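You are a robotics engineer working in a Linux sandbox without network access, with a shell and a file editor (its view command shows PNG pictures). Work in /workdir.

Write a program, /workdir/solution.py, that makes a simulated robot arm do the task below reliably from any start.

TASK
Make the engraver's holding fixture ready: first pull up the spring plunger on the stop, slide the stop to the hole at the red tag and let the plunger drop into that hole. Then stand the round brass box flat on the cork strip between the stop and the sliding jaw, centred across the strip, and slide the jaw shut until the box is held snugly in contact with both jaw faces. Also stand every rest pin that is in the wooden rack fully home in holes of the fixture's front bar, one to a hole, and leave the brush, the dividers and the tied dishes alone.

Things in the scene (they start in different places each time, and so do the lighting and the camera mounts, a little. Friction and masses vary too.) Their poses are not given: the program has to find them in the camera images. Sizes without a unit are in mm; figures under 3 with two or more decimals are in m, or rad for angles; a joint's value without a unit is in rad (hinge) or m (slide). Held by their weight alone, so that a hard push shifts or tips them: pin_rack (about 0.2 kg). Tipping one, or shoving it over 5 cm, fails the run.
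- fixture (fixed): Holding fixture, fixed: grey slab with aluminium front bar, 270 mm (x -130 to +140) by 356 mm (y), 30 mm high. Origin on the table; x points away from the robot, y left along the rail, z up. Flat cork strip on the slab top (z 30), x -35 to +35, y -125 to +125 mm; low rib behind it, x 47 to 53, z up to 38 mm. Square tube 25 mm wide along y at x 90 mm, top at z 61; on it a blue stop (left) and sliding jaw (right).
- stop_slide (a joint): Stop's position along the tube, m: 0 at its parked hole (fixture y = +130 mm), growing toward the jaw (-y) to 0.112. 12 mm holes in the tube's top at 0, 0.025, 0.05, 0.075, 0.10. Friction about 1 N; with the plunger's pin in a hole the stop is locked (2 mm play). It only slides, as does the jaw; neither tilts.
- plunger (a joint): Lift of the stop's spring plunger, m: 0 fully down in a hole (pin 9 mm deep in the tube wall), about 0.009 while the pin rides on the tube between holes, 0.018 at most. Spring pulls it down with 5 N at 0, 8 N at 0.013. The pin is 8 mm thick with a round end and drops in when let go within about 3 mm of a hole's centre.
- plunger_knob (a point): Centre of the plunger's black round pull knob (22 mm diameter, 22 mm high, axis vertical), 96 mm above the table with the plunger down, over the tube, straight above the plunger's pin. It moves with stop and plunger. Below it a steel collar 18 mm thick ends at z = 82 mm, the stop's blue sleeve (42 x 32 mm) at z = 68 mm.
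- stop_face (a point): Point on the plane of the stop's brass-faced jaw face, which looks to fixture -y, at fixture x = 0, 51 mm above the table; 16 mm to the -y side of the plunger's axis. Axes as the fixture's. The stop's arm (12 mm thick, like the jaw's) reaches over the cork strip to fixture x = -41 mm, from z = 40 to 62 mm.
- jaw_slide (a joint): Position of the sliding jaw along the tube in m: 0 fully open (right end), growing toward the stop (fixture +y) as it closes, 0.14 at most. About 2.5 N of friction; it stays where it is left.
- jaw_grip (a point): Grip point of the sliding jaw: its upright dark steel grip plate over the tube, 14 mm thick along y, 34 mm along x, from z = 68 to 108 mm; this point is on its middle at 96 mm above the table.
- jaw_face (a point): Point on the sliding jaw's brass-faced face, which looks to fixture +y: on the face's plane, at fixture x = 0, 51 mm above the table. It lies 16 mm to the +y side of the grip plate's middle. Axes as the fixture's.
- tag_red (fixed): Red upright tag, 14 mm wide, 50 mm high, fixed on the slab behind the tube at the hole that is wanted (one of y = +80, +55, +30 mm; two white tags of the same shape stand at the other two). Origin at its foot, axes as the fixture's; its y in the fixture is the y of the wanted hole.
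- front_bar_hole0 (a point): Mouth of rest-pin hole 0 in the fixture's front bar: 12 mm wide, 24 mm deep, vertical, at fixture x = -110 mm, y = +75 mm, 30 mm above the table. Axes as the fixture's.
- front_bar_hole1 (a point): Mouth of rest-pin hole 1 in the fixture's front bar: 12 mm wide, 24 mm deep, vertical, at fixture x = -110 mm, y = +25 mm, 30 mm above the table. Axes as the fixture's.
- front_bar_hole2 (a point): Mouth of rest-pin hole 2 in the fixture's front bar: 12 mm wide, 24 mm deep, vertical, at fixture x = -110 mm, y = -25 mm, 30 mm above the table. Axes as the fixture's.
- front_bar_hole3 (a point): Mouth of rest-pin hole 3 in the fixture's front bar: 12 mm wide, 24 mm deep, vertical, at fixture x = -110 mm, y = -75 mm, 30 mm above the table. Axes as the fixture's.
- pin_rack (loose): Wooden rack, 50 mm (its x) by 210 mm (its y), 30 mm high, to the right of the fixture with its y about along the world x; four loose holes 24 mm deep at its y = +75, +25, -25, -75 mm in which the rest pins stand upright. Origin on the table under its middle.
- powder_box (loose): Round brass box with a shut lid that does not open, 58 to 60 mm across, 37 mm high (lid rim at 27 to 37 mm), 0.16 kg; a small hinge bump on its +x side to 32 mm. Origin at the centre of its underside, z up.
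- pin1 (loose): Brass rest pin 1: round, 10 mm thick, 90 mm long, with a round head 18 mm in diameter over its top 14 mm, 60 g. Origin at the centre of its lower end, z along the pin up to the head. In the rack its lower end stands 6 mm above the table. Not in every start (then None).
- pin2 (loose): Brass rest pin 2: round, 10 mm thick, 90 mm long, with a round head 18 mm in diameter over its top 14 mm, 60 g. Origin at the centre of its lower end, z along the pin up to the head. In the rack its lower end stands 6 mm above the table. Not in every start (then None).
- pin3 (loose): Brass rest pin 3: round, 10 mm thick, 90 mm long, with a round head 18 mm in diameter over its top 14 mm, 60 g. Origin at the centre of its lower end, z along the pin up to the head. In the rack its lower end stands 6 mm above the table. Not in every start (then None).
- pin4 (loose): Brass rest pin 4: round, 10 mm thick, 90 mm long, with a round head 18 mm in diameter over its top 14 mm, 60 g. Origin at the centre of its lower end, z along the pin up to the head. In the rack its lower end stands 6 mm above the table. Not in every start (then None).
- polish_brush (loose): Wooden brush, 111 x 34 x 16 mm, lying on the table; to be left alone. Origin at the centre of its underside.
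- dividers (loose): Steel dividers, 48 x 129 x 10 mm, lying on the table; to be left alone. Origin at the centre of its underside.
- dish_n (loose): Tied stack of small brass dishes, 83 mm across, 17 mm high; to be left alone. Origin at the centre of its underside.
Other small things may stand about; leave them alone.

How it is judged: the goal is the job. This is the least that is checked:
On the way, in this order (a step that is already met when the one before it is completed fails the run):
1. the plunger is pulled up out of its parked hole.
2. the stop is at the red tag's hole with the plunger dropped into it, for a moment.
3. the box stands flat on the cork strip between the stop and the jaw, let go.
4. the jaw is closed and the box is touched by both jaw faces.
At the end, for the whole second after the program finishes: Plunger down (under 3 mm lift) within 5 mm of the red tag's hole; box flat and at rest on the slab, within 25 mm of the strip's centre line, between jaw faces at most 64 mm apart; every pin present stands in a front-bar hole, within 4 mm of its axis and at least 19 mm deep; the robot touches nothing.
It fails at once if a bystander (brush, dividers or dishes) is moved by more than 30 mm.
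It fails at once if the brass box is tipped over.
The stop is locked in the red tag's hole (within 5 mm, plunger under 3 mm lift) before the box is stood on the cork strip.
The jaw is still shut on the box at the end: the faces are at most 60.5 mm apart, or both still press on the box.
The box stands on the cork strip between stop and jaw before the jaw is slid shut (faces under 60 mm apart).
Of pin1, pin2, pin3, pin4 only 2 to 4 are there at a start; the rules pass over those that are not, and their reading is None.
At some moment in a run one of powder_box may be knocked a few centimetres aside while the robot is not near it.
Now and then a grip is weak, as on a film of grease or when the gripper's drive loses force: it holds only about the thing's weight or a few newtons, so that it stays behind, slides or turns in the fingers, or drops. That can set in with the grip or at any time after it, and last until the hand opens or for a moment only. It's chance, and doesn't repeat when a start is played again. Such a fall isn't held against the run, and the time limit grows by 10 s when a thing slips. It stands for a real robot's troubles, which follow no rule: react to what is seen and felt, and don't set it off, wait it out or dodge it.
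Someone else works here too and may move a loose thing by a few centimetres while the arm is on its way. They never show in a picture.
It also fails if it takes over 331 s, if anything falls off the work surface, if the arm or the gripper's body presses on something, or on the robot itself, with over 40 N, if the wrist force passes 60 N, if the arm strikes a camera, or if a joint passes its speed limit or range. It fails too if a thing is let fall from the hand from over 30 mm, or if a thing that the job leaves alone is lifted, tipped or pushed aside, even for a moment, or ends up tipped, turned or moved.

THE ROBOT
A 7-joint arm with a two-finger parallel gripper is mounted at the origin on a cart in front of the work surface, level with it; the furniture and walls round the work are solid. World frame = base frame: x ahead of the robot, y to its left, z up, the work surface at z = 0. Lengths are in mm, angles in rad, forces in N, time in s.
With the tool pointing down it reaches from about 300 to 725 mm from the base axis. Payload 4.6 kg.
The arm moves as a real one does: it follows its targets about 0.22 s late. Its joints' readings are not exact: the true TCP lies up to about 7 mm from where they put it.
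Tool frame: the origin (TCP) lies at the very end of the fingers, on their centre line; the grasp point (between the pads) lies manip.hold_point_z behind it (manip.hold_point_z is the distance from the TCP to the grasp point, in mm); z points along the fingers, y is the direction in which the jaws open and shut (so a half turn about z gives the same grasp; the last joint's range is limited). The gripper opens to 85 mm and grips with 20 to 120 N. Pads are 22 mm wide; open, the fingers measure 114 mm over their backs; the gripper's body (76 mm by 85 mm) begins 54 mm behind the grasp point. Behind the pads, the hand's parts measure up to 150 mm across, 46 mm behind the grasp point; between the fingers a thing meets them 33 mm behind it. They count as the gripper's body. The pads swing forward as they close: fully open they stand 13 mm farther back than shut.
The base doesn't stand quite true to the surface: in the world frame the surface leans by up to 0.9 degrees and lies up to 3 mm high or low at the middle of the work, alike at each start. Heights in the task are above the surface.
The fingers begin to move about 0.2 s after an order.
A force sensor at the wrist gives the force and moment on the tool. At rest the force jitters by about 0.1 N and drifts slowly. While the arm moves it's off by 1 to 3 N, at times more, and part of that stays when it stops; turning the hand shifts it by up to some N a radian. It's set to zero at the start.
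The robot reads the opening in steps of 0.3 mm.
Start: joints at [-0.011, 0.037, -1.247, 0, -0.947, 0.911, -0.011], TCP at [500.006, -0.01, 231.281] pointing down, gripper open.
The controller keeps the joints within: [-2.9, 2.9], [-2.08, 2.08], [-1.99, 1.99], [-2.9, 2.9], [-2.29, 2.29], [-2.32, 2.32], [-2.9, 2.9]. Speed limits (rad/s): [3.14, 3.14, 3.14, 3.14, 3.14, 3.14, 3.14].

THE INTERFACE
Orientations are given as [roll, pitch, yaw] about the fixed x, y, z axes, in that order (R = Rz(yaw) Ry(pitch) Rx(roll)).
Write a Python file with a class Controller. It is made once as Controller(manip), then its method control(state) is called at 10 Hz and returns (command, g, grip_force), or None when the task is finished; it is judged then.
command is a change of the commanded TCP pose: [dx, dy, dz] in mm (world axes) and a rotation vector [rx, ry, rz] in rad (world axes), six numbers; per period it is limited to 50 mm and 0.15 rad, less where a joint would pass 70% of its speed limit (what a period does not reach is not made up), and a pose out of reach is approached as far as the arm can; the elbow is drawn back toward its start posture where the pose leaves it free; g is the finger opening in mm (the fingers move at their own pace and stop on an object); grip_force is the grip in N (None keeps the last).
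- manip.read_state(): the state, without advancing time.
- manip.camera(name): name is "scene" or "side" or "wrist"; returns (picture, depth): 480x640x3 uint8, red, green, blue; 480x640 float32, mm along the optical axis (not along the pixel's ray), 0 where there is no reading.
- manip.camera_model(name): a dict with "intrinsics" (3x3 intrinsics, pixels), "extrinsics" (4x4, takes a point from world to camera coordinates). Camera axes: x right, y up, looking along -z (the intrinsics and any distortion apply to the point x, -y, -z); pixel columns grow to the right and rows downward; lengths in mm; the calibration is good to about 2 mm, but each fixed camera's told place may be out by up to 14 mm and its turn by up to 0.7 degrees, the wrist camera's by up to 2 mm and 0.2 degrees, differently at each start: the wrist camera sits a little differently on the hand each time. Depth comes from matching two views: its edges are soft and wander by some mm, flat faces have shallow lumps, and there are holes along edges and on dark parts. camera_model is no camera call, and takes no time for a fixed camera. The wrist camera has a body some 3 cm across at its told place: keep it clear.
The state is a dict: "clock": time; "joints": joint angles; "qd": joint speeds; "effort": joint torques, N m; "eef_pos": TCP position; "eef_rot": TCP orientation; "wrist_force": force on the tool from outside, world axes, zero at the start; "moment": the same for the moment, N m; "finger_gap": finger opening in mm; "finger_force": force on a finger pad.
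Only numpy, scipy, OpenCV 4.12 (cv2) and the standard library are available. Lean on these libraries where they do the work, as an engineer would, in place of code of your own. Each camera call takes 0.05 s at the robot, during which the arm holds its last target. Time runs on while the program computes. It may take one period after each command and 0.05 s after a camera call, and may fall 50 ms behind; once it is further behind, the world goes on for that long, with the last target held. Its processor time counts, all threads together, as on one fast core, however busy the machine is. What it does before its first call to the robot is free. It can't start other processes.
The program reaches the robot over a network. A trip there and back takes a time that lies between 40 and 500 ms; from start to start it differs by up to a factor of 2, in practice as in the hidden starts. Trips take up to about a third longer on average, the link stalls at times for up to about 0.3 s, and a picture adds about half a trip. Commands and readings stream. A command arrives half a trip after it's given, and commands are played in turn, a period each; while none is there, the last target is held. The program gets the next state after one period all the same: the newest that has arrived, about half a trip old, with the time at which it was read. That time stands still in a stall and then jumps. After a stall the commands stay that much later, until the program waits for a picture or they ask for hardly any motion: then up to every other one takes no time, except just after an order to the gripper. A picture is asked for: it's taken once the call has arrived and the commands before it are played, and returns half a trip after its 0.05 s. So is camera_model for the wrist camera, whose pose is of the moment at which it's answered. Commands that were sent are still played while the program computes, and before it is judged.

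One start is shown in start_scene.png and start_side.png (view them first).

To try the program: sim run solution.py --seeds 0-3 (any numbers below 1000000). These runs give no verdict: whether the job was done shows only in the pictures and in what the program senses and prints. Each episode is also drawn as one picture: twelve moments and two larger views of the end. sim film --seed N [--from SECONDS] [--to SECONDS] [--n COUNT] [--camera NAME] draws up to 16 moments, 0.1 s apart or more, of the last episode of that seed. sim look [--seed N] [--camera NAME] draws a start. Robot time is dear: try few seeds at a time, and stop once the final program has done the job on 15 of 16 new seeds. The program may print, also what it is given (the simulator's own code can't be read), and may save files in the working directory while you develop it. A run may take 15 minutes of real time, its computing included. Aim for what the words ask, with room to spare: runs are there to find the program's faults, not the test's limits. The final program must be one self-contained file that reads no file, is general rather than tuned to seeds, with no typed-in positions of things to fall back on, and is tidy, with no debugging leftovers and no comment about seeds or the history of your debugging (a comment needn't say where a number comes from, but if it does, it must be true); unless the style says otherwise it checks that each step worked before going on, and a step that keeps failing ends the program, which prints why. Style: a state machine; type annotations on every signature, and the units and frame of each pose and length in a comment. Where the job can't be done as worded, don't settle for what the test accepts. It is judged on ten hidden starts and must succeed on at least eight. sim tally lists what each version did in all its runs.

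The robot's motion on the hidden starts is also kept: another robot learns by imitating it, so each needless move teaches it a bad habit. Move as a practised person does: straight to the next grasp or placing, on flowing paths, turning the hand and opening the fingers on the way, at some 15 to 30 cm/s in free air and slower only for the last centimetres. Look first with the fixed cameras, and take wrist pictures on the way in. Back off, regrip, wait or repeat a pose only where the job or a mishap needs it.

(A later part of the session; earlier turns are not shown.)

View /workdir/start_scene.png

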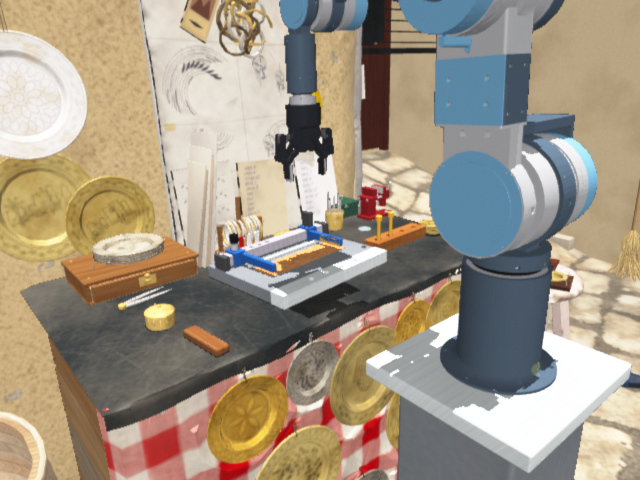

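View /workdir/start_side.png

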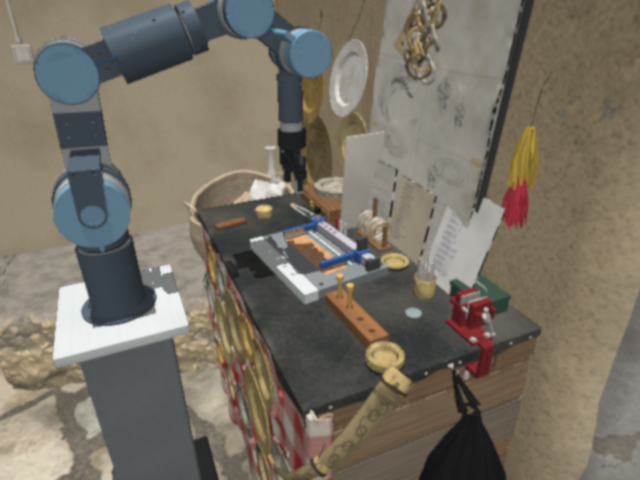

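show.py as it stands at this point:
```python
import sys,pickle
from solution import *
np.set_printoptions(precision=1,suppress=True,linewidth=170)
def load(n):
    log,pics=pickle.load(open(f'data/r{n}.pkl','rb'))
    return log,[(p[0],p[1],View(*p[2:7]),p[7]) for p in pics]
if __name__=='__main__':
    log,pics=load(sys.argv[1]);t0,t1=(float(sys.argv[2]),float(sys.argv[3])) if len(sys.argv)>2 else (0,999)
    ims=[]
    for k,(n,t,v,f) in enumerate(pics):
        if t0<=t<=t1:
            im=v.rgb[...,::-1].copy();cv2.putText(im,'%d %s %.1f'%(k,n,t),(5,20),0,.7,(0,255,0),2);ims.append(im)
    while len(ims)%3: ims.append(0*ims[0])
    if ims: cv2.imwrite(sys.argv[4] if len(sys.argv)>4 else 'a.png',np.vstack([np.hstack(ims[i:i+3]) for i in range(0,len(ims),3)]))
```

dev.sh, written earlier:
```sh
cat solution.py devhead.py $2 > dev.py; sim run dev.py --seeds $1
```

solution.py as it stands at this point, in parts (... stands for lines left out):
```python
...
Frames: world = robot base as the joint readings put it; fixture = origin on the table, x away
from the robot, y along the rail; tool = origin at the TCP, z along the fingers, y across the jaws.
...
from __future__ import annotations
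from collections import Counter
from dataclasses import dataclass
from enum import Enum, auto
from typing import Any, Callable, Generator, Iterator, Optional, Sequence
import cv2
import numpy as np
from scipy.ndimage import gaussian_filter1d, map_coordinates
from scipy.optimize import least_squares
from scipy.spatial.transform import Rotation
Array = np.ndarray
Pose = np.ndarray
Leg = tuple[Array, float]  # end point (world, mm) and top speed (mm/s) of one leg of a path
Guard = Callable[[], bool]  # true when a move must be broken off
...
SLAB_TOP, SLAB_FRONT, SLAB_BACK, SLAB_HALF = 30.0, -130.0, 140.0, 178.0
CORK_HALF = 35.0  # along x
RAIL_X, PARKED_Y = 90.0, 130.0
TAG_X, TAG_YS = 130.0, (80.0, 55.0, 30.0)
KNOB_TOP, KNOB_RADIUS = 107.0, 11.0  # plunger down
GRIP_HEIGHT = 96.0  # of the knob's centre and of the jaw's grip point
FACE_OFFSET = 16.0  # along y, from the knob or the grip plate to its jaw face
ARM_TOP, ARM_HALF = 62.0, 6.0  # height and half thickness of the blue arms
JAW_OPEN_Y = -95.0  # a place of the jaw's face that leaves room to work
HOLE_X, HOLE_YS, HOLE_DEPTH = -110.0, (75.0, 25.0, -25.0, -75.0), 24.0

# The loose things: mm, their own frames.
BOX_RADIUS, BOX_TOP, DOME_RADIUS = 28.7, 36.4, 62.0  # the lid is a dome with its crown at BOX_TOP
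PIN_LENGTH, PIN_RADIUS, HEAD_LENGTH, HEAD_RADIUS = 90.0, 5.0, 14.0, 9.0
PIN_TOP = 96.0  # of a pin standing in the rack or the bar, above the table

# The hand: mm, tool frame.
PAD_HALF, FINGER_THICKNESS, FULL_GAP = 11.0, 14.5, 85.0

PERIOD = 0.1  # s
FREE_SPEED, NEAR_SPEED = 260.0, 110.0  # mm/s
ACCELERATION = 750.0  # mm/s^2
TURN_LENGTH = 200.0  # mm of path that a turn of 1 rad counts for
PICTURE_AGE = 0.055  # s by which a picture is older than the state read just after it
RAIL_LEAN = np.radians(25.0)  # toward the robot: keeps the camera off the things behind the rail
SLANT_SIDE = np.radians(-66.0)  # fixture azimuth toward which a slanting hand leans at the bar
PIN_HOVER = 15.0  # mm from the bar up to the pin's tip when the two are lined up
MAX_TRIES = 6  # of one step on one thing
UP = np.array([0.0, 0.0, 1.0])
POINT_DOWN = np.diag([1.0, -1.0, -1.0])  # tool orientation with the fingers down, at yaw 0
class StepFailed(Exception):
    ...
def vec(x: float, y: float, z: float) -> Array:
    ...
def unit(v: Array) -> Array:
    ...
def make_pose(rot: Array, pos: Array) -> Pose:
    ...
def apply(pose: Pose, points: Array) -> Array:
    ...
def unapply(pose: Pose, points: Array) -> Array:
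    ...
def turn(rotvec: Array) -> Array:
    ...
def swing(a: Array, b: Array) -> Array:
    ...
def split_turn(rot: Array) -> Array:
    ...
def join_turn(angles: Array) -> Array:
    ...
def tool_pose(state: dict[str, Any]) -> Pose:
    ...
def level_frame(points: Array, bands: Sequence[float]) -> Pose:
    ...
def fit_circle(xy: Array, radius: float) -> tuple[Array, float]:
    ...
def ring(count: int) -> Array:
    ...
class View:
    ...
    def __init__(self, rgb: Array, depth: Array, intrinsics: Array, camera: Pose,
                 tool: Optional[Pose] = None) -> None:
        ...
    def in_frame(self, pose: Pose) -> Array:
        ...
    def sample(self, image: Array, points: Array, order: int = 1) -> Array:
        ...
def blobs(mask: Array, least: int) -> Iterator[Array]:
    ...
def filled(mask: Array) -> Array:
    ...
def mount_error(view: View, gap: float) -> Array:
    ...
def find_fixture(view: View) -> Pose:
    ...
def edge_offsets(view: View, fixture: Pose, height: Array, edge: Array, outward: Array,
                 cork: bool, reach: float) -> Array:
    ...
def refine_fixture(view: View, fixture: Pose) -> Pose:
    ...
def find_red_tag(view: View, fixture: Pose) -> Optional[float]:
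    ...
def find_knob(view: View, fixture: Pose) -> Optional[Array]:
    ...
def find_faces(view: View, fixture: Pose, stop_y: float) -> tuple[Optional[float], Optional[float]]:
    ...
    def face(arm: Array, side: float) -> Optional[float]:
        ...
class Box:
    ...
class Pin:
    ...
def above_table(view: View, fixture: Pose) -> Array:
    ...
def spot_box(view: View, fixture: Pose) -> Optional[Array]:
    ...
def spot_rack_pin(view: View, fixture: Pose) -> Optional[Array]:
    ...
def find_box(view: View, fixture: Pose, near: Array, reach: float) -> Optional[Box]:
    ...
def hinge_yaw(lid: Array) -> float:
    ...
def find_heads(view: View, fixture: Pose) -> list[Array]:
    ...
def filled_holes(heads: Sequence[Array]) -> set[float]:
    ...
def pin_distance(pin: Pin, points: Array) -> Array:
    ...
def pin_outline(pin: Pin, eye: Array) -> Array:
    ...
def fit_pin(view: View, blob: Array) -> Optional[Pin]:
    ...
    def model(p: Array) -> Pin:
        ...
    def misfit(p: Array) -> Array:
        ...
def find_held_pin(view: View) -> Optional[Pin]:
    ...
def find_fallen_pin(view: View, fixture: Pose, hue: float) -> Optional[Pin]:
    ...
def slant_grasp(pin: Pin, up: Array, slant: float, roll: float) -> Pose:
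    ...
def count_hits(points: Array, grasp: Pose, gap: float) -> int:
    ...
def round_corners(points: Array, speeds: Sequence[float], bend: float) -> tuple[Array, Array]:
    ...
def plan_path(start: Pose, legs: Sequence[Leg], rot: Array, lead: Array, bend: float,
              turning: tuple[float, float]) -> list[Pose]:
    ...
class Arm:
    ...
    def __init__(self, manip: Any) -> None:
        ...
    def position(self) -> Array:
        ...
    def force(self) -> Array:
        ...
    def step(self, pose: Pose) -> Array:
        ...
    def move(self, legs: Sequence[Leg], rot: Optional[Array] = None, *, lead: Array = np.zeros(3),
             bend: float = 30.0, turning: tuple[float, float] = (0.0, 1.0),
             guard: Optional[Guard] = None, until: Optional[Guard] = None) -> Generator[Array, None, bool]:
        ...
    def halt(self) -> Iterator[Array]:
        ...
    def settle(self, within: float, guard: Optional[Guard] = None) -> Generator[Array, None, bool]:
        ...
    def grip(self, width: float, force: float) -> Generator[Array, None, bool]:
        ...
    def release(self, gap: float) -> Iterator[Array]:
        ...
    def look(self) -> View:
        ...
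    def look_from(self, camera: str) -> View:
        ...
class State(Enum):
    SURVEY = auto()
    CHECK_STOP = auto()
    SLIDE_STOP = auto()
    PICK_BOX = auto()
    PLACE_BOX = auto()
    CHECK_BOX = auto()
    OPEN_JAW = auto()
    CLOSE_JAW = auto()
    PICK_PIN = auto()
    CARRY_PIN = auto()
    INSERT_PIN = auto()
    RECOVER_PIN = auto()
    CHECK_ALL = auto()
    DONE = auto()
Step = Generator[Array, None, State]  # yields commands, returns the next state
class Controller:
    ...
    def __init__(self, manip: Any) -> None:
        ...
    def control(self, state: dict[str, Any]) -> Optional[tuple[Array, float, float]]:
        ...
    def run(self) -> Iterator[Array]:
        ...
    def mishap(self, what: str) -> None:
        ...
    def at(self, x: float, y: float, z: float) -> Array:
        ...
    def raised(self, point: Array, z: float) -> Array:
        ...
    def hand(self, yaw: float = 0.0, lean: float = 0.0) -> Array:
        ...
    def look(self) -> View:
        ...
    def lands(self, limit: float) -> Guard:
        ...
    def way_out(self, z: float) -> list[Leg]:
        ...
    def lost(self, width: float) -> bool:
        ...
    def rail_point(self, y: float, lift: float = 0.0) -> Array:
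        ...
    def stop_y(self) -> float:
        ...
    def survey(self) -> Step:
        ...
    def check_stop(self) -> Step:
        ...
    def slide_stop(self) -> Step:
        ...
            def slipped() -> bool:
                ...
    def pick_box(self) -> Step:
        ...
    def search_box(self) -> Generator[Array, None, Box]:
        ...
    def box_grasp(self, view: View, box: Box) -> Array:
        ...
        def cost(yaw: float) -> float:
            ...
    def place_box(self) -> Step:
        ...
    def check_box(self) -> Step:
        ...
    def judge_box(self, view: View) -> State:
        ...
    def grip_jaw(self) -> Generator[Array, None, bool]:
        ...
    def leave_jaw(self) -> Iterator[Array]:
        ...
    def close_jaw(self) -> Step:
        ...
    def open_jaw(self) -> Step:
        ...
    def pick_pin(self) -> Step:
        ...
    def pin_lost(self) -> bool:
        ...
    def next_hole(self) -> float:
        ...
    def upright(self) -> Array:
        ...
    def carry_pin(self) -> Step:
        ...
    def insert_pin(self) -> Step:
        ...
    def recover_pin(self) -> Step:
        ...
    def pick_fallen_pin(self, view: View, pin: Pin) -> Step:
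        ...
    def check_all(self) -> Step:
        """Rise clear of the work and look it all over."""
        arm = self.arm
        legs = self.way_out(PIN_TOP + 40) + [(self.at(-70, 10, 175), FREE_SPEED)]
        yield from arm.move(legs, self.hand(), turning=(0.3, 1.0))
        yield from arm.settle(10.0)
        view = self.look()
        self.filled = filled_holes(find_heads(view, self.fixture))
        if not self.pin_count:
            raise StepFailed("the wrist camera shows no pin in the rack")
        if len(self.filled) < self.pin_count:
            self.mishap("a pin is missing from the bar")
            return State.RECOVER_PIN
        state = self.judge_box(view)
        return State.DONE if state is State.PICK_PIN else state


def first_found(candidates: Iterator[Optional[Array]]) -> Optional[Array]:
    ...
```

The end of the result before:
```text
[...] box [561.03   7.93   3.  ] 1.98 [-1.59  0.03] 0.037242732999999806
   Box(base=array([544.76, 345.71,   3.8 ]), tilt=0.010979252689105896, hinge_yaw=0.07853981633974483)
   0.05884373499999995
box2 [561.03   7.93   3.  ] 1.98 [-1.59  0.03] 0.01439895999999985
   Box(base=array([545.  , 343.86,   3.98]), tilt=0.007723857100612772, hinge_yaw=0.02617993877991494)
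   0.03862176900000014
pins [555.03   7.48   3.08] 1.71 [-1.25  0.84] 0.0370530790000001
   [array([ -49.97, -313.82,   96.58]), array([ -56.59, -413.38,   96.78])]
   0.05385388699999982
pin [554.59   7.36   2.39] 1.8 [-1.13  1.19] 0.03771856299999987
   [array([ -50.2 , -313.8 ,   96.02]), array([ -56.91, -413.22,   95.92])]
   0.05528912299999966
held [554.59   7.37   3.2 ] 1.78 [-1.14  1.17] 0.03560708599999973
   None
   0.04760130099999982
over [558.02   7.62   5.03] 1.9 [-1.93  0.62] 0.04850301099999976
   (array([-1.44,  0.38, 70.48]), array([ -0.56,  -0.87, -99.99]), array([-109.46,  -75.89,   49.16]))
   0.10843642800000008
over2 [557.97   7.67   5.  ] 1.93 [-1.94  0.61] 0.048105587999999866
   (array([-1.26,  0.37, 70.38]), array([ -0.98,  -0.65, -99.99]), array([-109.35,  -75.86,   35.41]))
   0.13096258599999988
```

```bash
cd /workdir; sed -i 's/28.7, 36.4, 62.0/28.7, 36.9, 62.0/' solution.py; sh dev.sh 0-3
```

```text
seed 0: ran (45.67 s, 0.11 s of it while the program computed)
  peaks (forces smoothed over 0.04 s; joint_speed as a share of its limit): {'wrist_N': 26.66, 'joint_speed': 0.37}
  printed:
    Done: stop locked, box clamped, 2 pins home.
    r2 survey@0.1 check_stop@2.4 slide_stop@2.6 check_stop@8.4 pick_box@8.6 place_box@12.9 check_box@17.5 close_jaw@17.7 check_box@24.3 pick_pin@24.6 carry_pin@28.2 insert_pin@30.5 pick_pin@33.2 carry_pin@37.9 insert_pin@40.4 pick_pin@43.0 check_all@43.0
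seed 1: ran (63.5 s, 0.24 s of it while the program computed)
  peaks (forces smoothed over 0.04 s; joint_speed as a share of its limit): {'wrist_N': 27.28, 'joint_speed': 0.34}; upsets: ['powder_box knocked at 44.0 s']
  printed:
    Done: stop locked, box clamped, 4 pins home.
    r4 survey@0.1 check_stop@2.5 slide_stop@2.7 check_stop@7.6 pick_box@7.9 place_box@12.6 check_box@17.3 close_jaw@17.6 check_box@24.7 pick_pin@25.0 carry_pin@28.5 insert_pin@30.6 pick_pin@33.2 carry_pin@37.5 insert_pin@39.6 pick_pin@42.5 carry_pin@46.7 insert_pin@48.8 pick_pin@51.4 carry_pin@55.7 insert_pin@57.6 pick_pin@60.3 check_all@60.3
seed 2: ran (64.15 s, 0.19 s of it while the program computed)
  peaks (forces smoothed over 0.04 s; joint_speed as a share of its limit): {'wrist_N': 30.69, 'joint_speed': 0.34}; upsets: ['powder_box was moved 19 mm at 9.4 s', 'powder_box knocked at 47.2 s']
  printed:
    60.8 s: a pin is missing from the bar
    Done: stop locked, box clamped, 4 pins home.
    r5 survey@0.0 check_stop@2.4 slide_stop@2.5 check_stop@7.8 pick_box@8.0 place_box@12.6 check_box@17.3 close_jaw@17.6 check_box@24.4 pick_pin@24.6 carry_pin@28.0 insert_pin@30.1 pick_pin@32.7 carry_pin@36.9 insert_pin@39.0 pick_pin@41.6 carry_pin@45.8 insert_pin@47.9 pick_pin@50.4 carry_pin@54.6 insert_pin@56.7 pick_pin@59.4 check_all@59.4 recover_pin@60.8 pick_pin@61.8 check_all@61.8
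seed 3: ran (56.29 s, 0.25 s of it while the program computed)
  peaks (forces smoothed over 0.04 s; joint_speed as a share of its limit): {'wrist_N': 28.53, 'joint_speed': 0.35}; upsets: ['powder_box was moved 25 mm at 2.1 s', 'powder_box knocked at 39.0 s']
  printed:
    52.9 s: a pin is missing from the bar
    Done: stop locked, box clamped, 3 pins home.
    r3 survey@0.1 check_stop@2.4 slide_stop@2.6 check_stop@7.9 pick_box@8.2 place_box@12.9 check_box@17.9 close_jaw@18.1 check_box@24.9 pick_pin@25.1 carry_pin@28.4 insert_pin@30.5 pick_pin@33.1 carry_pin@37.4 insert_pin@39.5 pick_pin@42.1 carry_pin@46.6 insert_pin@48.9 pick_pin@51.5 check_all@51.5 recover_pin@52.9 pick_pin@53.9 check_all@53.9
seed 0 drawn, picture: /workdir/pics/film_13_0.png
seed 1 drawn, picture: /workdir/pics/film_13_1.png
seed 2 drawn, picture: /workdir/pics/film_13_2.png
seed 3 drawn, picture: /workdir/pics/film_13_3.png
4 run
```

```bash
cd /workdir; python3 show.py 5 44 70 a.png; cat > t3.py <<'E'
from show import *
np.set_printoptions(precision=2,suppress=True,linewidth=170)
for r in sys.argv[1:]:
    log,pics=load(r);sy=None
    for k,(n,t,v,f) in enumerate(pics):
        if k==0: continue
        f=refine_fixture(v,f);s=''
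        if 'stop' in n: s=find_knob(v,f);sy=(find_red_tag(v,f) or 16)-16
        if 'box' in n or 'all' in n:
            b=find_box(v,f,v.tool[:3,3],170);a=find_faces(v,f,sy);s=(b and (unapply(f,b.base),round(b.tilt,3),round(np.degrees(b.hinge_yaw))),None in a or round(a[0]-a[1],2))
        if 'pick_pin' in n or 'rec' in n or 'all' in n: s=(s,find_heads(v,f))
        if 'ins' in n:
            p=find_held_pin(v);F=np.array([l[4] for l in log if t<l[1]['clock']<t+2.0]);s=(p and (unapply(v.tool,p.tip),p.axis@v.tool[:3,:3]*100,unapply(f,p.tip)),'F',abs(F).max(0))
        print(r,k,n,round(t,1),str(s).replace('array',''))
E
python3 t3.py 2 3 4 5
```

View /workdir/a.png

View /workdir/pics/film_13_2.png

```text
2 1 check_stop 2.6 [ 89.42 129.56 107.28]
2 2 check_stop 8.6 [ 89.91  30.51 107.13]
2 3 pick_box 10.5 ((([ -5.55, 337.85,   0.85]), 0.005, 2), True)
2 4 pick_box 11.7 ((([ -5.18, 338.15,   0.8 ]), 0.007, 2), True)
2 5 place_box 15.5 ((([  2.07, -19.7 ,  77.65]), 0.013, 44), 110.31)
2 6 check_box 17.7 ((([ -0.14, -15.05,  30.13]), 0.01, 40), 114.57)
2 7 check_box 24.6 ((([  0.23, -12.32,  30.13]), 0.008, 122), 57.33)
2 8 pick_pin 26.7 ('', [([ -49.45, -313.71,   96.61]), ([ -55.84, -412.86,   96.89])])
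2 9 insert_pin 31.3 ((([-2.63, -0.32, 65.17]), ([  1.15,   0.75, -99.99]), ([-111.85,   72.62,   43.72])), 'F', ([0.48, 0.32, 0.69]))
2 10 pick_pin 36.5 ('', [([ -62.79, -414.75,   97.07])])
2 11 insert_pin 41.2 ((([-2.05,  0.14, 65.13]), ([  1.42,  -0.02, -99.99]), ([-111.89,   24.95,   44.34])), 'F', ([0.46, 0.42, 0.91]))
2 12 check_all 44.3 (((([ -0.19, -12.49,  30.08]), 0.005, 119), 57.14), [([-108.64,   74.21,   96.05]), ([-108.82,   25.21,   95.96])])
3 1 check_stop 2.6 [ 90.14 129.62 107.18]
3 2 check_stop 8.2 [ 90.25  55.35 107.18]
3 3 pick_box 10.2 ((([ 13.69, 389.87,   0.78]), 0.004, 160), True)
3 4 pick_box 11.6 ((([ 13.45, 390.53,   1.07]), 0.006, 158), True)
3 5 place_box 15.9 ((([ 0.69,  4.9 , 77.38]), 0.01, 148), True)
3 6 check_box 18.1 ((([-0.22, 10.26, 30.12]), 0.012, 136), True)
3 7 check_box 25.1 ((([ 0.09, 12.49, 30.17]), 0.013, 119), 57.11)
3 8 pick_pin 27.0 ('', [([ -39.03, -265.43,   96.32]), ([ -37.26, -315.45,   96.4 ]), ([ -33.39, -415.32,   96.54])])
3 9 insert_pin 31.3 ((([-2.12, -0.02, 65.13]), ([   0.54,   -0.03, -100.  ]), ([-112.12,   72.95,   43.7 ])), 'F', ([0.41, 0.33, 0.8 ]))
3 10 pick_pin 36.0 ('', [([ -34.11, -317.76,   96.16]), ([ -28.61, -417.13,   96.2 ])])
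3 11 insert_pin 40.3 ((([-2.03,  0.22, 65.13]), ([  1.09,  -0.41, -99.99]), ([-111.65,   24.94,   44.48])), 'F', ([0.56, 0.65, 1.1 ]))
3 12 pick_pin 45.2 ('', [([ -35.09, -416.92,   95.99])])
3 13 insert_pin 49.7 ((([-2.1 ,  0.08, 65.11]), ([   0.86,   -0.16, -100.  ]), ([-111.57,  -24.99,   44.6 ])), 'F', ([0.83, 0.43, 0.54]))
3 14 check_all 52.9 (((([-0.04, 12.4 , 30.18]), 0.008, 61), 57.21), [([-109.54,   74.74,   96.11]), ([-108.71,   24.78,   95.92]), ([-98.59, -30.95,  95.77])])
3 15 recover_pin 53.9 ('', [([-109.14,   74.48,   96.17]), ([-108.53,   24.33,   96.08]), ([-108.63,  -24.91,   96.04])])
3 16 check_all 54.9 (((([ 0.05, 12.22, 30.14]), 0.004, 58), 57.25), [([-109.61,   74.8 ,   95.89]), ([-108.83,   24.84,   96.  ]), ([-109.23,  -24.53,   95.85])])
4 1 check_stop 2.7 [ 89.45 129.96 106.93]
4 2 check_stop 7.9 [ 89.72  79.97 106.8 ]
4 3 pick_box 10.0 ((([-40.66, 383.19,   1.38]), 0.004, 22), True)
4 4 pick_box 11.3 ((([-41.27, 383.67,   1.21]), 0.003, 22), True)
4 5 place_box 15.3 ((([ 0.21, 29.63, 77.31]), 0.01, 38), True)
4 6 check_box 17.6 ((([ 0.34, 34.63, 29.88]), 0.011, 38), True)
4 7 check_box 25.0 ((([ 0.47, 37.98, 30.06]), 0.015, 38), 57.14)
4 8 pick_pin 27.0 ('', [([  11.69, -236.51,   95.82]), ([   8.06, -286.07,   95.85]), ([   3.22, -335.86,   95.94]), ([  -0.54, -385.55,   95.98])])
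4 9 insert_pin 31.4 ((([-1.61, -0.1 , 65.29]), ([   0.37,    0.01, -100.  ]), ([-113.35,   73.84,   44.24])), 'F', ([0.45, 0.94, 0.99]))
4 10 pick_pin 36.1 ('', [([   7.72, -287.39,   96.04]), ([   4.03, -337.06,   96.13]), ([  -0.61, -386.46,   96.18])])
4 11 insert_pin 40.6 ((([-1.96,  0.01, 65.25]), ([   0.66,    0.09, -100.  ]), ([-111.56,   24.43,   44.28])), 'F', ([0.38, 0.59, 0.91]))
4 12 pick_pin 45.3 ('', [([  -1.  , -337.91,   95.06]), ([  -5.06, -387.33,   94.86])])
4 13 insert_pin 49.6 ((([-2.19, -0.04, 65.27]), ([  1.13,   0.16, -99.99]), ([-111.23,  -25.36,   44.55])), 'F', ([0.52, 0.65, 0.73]))
4 14 pick_pin 54.3 ('', [([  -4.44, -387.07,   94.31])])
4 15 insert_pin 58.4 ((([-2.19,  0.03, 65.33]), ([  1.18,   0.11, -99.99]), ([-111.42,  -74.69,   44.48])), 'F', ([0.55, 0.45, 0.46]))
4 16 check_all 62.1 (((([ 0.37, 37.61, 29.92]), 0.004, 58), 57.19), [([-108.51,   73.72,   95.47]), ([-108.19,   24.99,   95.76]), ([-100.8 ,  -29.58,   95.57]), ([-108.56,  -74.62,   95.78])])
5 1 check_stop 2.5 [ 89.77 129.   107.13]
5 2 check_stop 8.0 [ 90.04  54.85 107.02]
5 3 pick_box 10.1 ((([ -9.85, 370.8 ,   1.8 ]), 0.004, 152), True)
5 4 pick_box 11.3 ((([-10.94, 371.54,   1.38]), 0.005, 148), True)
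5 5 place_box 15.3 ((([ 0.98,  5.43, 78.09]), 0.01, 152), True)
5 6 check_box 17.6 ((([ 0.32, 10.09, 29.98]), 0.006, 140), 131.87)
5 7 check_box 24.6 ((([ 0.81, 12.62, 30.03]), 0.003, 58), 57.07)
5 8 pick_pin 26.6 ('', [([ -59.3 , -263.02,   96.26]), ([ -67.86, -312.  ,   96.26]), ([ -76.67, -361.25,   96.47]), ([ -85.24, -410.63,   96.54])])
5 9 insert_pin 30.9 ((([-2.48, -0.41, 65.43]), ([  0.77,   0.69, -99.99]), ([-113.53,   73.86,   43.11])), 'F', ([0.4 , 0.72, 0.79]))
5 10 pick_pin 35.5 ('', [([ -67.53, -313.81,   96.13]), ([ -76.13, -363.13,   96.19]), ([ -84.95, -412.44,   96.29])])
5 11 insert_pin 39.8 ((([-2.85, -0.23, 65.29]), ([  1.4 ,   0.43, -99.99]), ([-112.05,   25.44,   44.43])), 'F', ([0.4 , 0.38, 1.  ]))
5 12 pick_pin 44.4 ('', [([ -79.63, -362.57,   94.46]), ([ -88.42, -411.42,   94.9 ])])
5 13 insert_pin 48.6 ((([-2.58, -0.36, 65.23]), ([  1.16,   0.58, -99.99]), ([-111.98,  -25.16,   44.69])), 'F', ([0.7 , 0.45, 0.74]))
5 14 pick_pin 53.2 ('', [([ -88.29, -411.49,   94.4 ])])
5 15 insert_pin 57.6 ((([-2.3 , -0.17, 65.06]), ([  1.05,   0.6 , -99.99]), ([-111.6 ,  -74.54,   44.82])), 'F', ([0.39, 0.64, 0.77]))
5 16 check_all 60.8 (((([ 0.37, 12.17, 30.02]), 0.007, 122), 57.32), [([-109.31,   74.11,   95.97]), ([-108.99,   23.97,   95.96]), ([-98.52, -31.48,  95.7 ]), ([-108.52,  -75.04,   95.86])])
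5 17 recover_pin 61.8 ('', [([-108.48,   74.51,   95.89]), ([-108.8 ,   24.57,   95.91]), ([-108.22,  -24.64,   95.99]), ([-108.68,  -75.32,   95.83])])
5 18 check_all 62.7 (((([ 0.47, 12.2 , 29.99]), 0.001, 122), 57.33), [([-109.2 ,   73.54,   95.84]), ([-108.79,   24.58,   95.9 ]), ([-101.64,  -28.23,   95.74]), ([-108.29,  -75.02,   95.79])])
```

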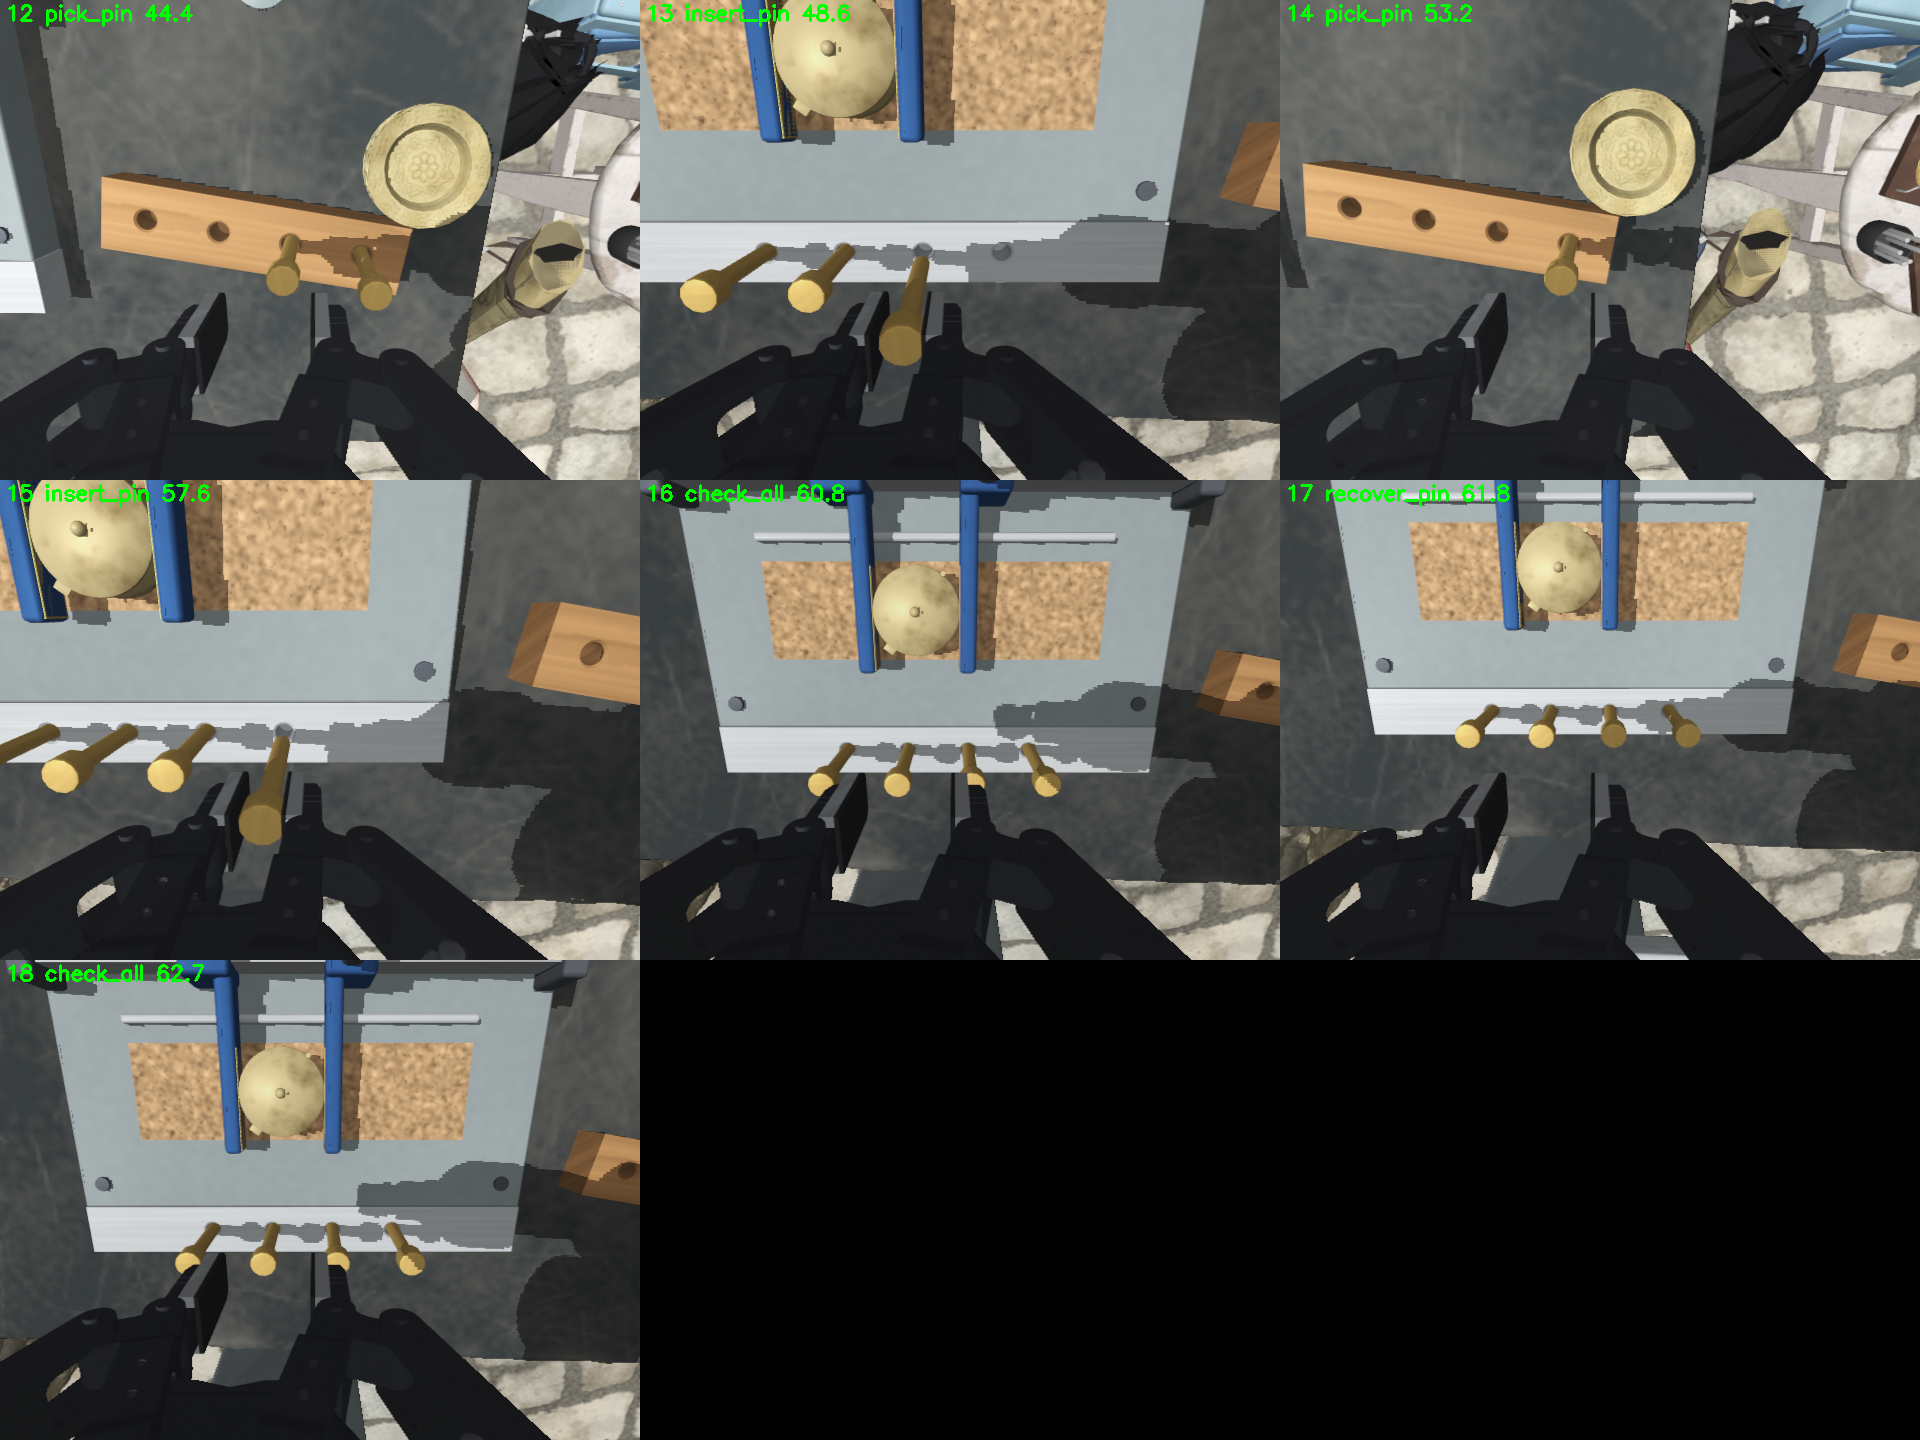

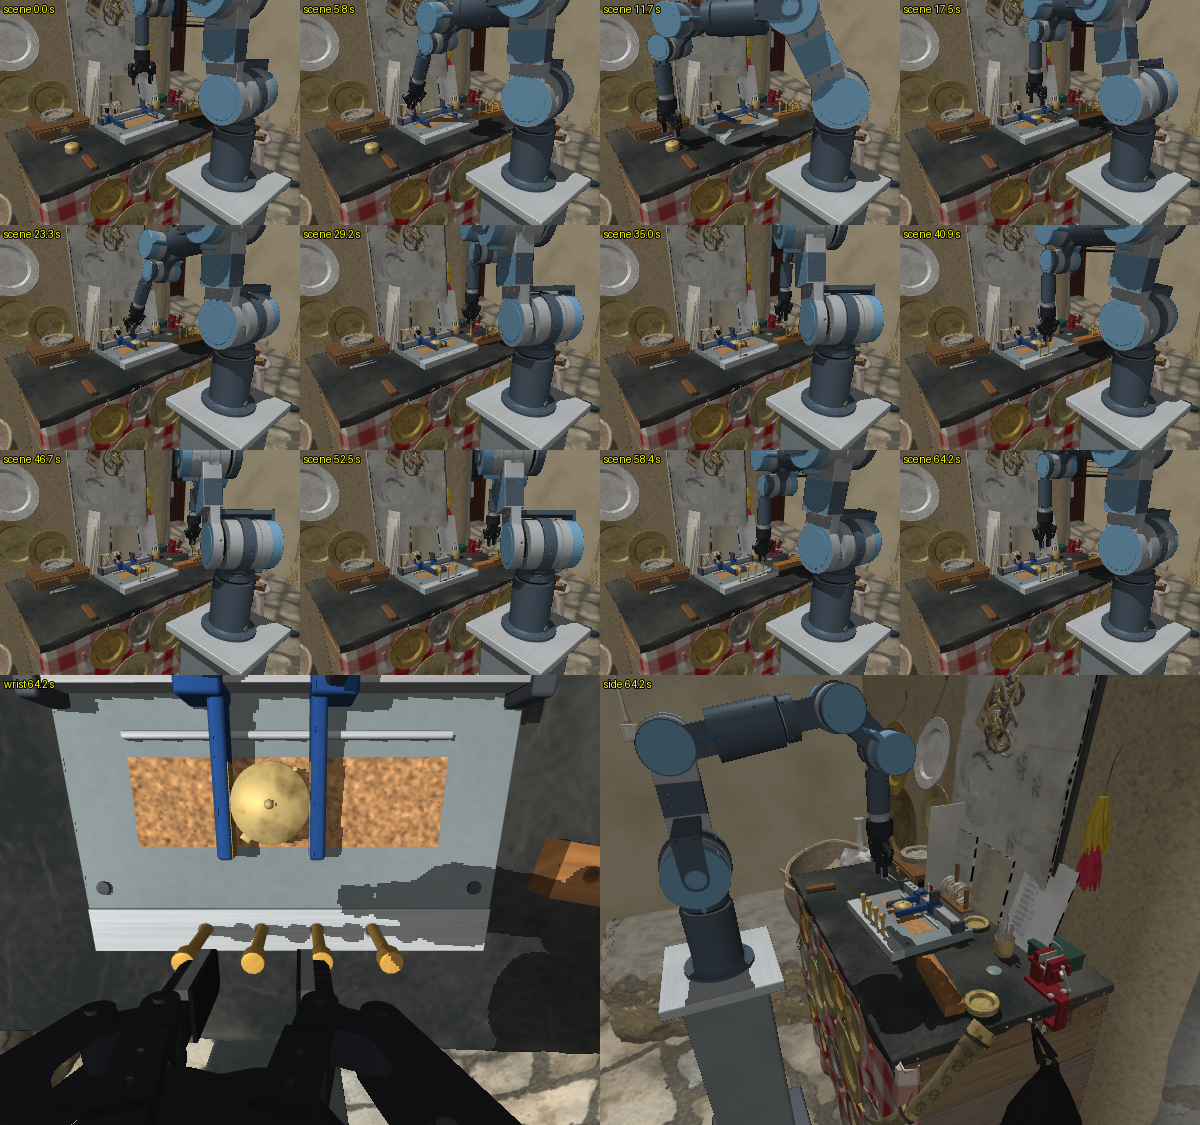

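```bash
cd /workdir; sed -i 's/(self.at(-70, 10, 175), FREE_SPEED)/(self.at(-102, 10, 180), FREE_SPEED)/' solution.py; cat > h_pin.py <<'E'

_rng=np.random.default_rng()
_H=dict(which=int(_rng.integers(1,3)),tick=int(_rng.integers(5,19)),n=0,k=0,last='')
def _hook(s,r):
    H=_H
    if s.name=='carry_pin' and H['last']!='carry_pin': H['n']+=1;H['k']=0
    H['last']=s.name;H['k']+=1
    if H['n']==H['which'] and H['tick']<=H['k']<H['tick']+3:
        if H['k']==H['tick']: print('INJECT drop',H,s.arm.state['clock'])
        return r[0],26.0,r[2]
    return r
Controller.hook=_hook
E
sh dev.sh 4-7 h_pin.py
```

```text
seed 4: ran (63.16 s, 0.3 s of it while the program computed)
  peaks (forces smoothed over 0.04 s; joint_speed as a share of its limit): {'wrist_N': 30.17, 'joint_speed': 0.51}
  printed:
    INJECT drop {'which': 2, 'tick': 17, 'n': 2, 'k': 17, 'last': 'carry_pin'} 38.6167
    40.2 s: the pin slipped out of the fingers
    Done: stop locked, box clamped, 3 pins home.
    r8 survey@0.1 check_stop@2.4 slide_stop@2.6 check_stop@7.5 pick_box@7.7 place_box@11.9 check_box@16.4 close_jaw@16.6 check_box@23.4 pick_pin@23.6 carry_pin@27.3 insert_pin@29.7 pick_pin@32.3 carry_pin@37.0 insert_pin@39.4 recover_pin@40.2 carry_pin@45.9 insert_pin@48.3 pick_pin@50.9 carry_pin@55.2 insert_pin@57.7 pick_pin@60.4 check_all@60.4
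seed 5: ran (55.06 s, 0.29 s of it while the program computed)
  peaks (forces smoothed over 0.04 s; joint_speed as a share of its limit): {'wrist_N': 27.72, 'joint_speed': 0.57}; upsets: ['powder_box knocked at 26.6 s']
  printed:
    INJECT drop {'which': 1, 'tick': 11, 'n': 1, 'k': 11, 'last': 'carry_pin'} 30.0917
    30.9 s: the pin slipped out of the fingers
    Done: stop locked, box clamped, 2 pins home.
    r6 survey@0.1 check_stop@2.6 slide_stop@2.9 check_stop@8.1 pick_box@8.4 place_box@13.3 check_box@17.8 close_jaw@18.1 check_box@25.3 pick_pin@25.6 carry_pin@29.1 insert_pin@30.9 recover_pin@30.9 carry_pin@36.8 insert_pin@39.7 pick_pin@42.6 carry_pin@47.2 insert_pin@49.7 pick_pin@52.2 check_all@52.2
seed 6: ran (75.08 s, 0.64 s of it while the program computed)
  peaks (forces smoothed over 0.04 s; joint_speed as a share of its limit): {'wrist_N': 29.01, 'joint_speed': 0.53}; upsets: ['powder_box knocked at 8.6 s']
  printed:
    INJECT drop {'which': 1, 'tick': 12, 'n': 1, 'k': 12, 'last': 'carry_pin'} 30.8417
    31.8 s: the pin slipped out of the fingers
    Done: stop locked, box clamped, 4 pins home.
    r9 survey@0.1 check_stop@2.8 slide_stop@3.1 check_stop@9.2 pick_box@9.4 place_box@14.2 check_box@19.4 close_jaw@19.7 check_box@26.2 pick_pin@26.5 carry_pin@29.8 insert_pin@31.8 recover_pin@31.8 carry_pin@38.2 insert_pin@40.9 pick_pin@43.8 carry_pin@48.3 insert_pin@50.5 pick_pin@53.3 carry_pin@57.8 insert_pin@60.0 pick_pin@62.6 carry_pin@67.0 insert_pin@69.2 pick_pin@72.0 check_all@72.0
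seed 7: ran (62.42 s, 0.32 s of it while the program computed)
  peaks (forces smoothed over 0.04 s; joint_speed as a share of its limit): {'wrist_N': 39.08, 'joint_speed': 0.42}; upsets: ['powder_box knocked at 18.7 s']
  printed:
    24.5 s: the box does not stand flat on the middle of the cork by the stop
    30.0 s: the box does not stand flat on the middle of the cork by the stop
    INJECT drop {'which': 2, 'tick': 9, 'n': 2, 'k': 9, 'last': 'carry_pin'} 58.5917
    59.4 s: the pin slipped out of the fingers
    Gave up in RECOVER_PIN: there is no room for the fingers round the fallen pin
    r7 survey@0.1 check_stop@2.5 slide_stop@2.7 check_stop@7.4 pick_box@7.6 place_box@12.2 check_box@16.8 close_jaw@17.0 check_box@24.3 open_jaw@24.5 check_box@29.8 pick_box@30.0 place_box@34.1 check_box@37.4 close_jaw@37.6 check_box@44.4 pick_pin@44.7 carry_pin@48.3 insert_pin@50.6 pick_pin@53.2 carry_pin@57.8 insert_pin@59.4 recover_pin@59.4
seed 4 drawn, picture: /workdir/pics/film_17_4.png
seed 5 drawn, picture: /workdir/pics/film_17_5.png
seed 6 drawn, picture: /workdir/pics/film_17_6.png
seed 7 drawn, picture: /workdir/pics/film_17_7.png
4 run
```

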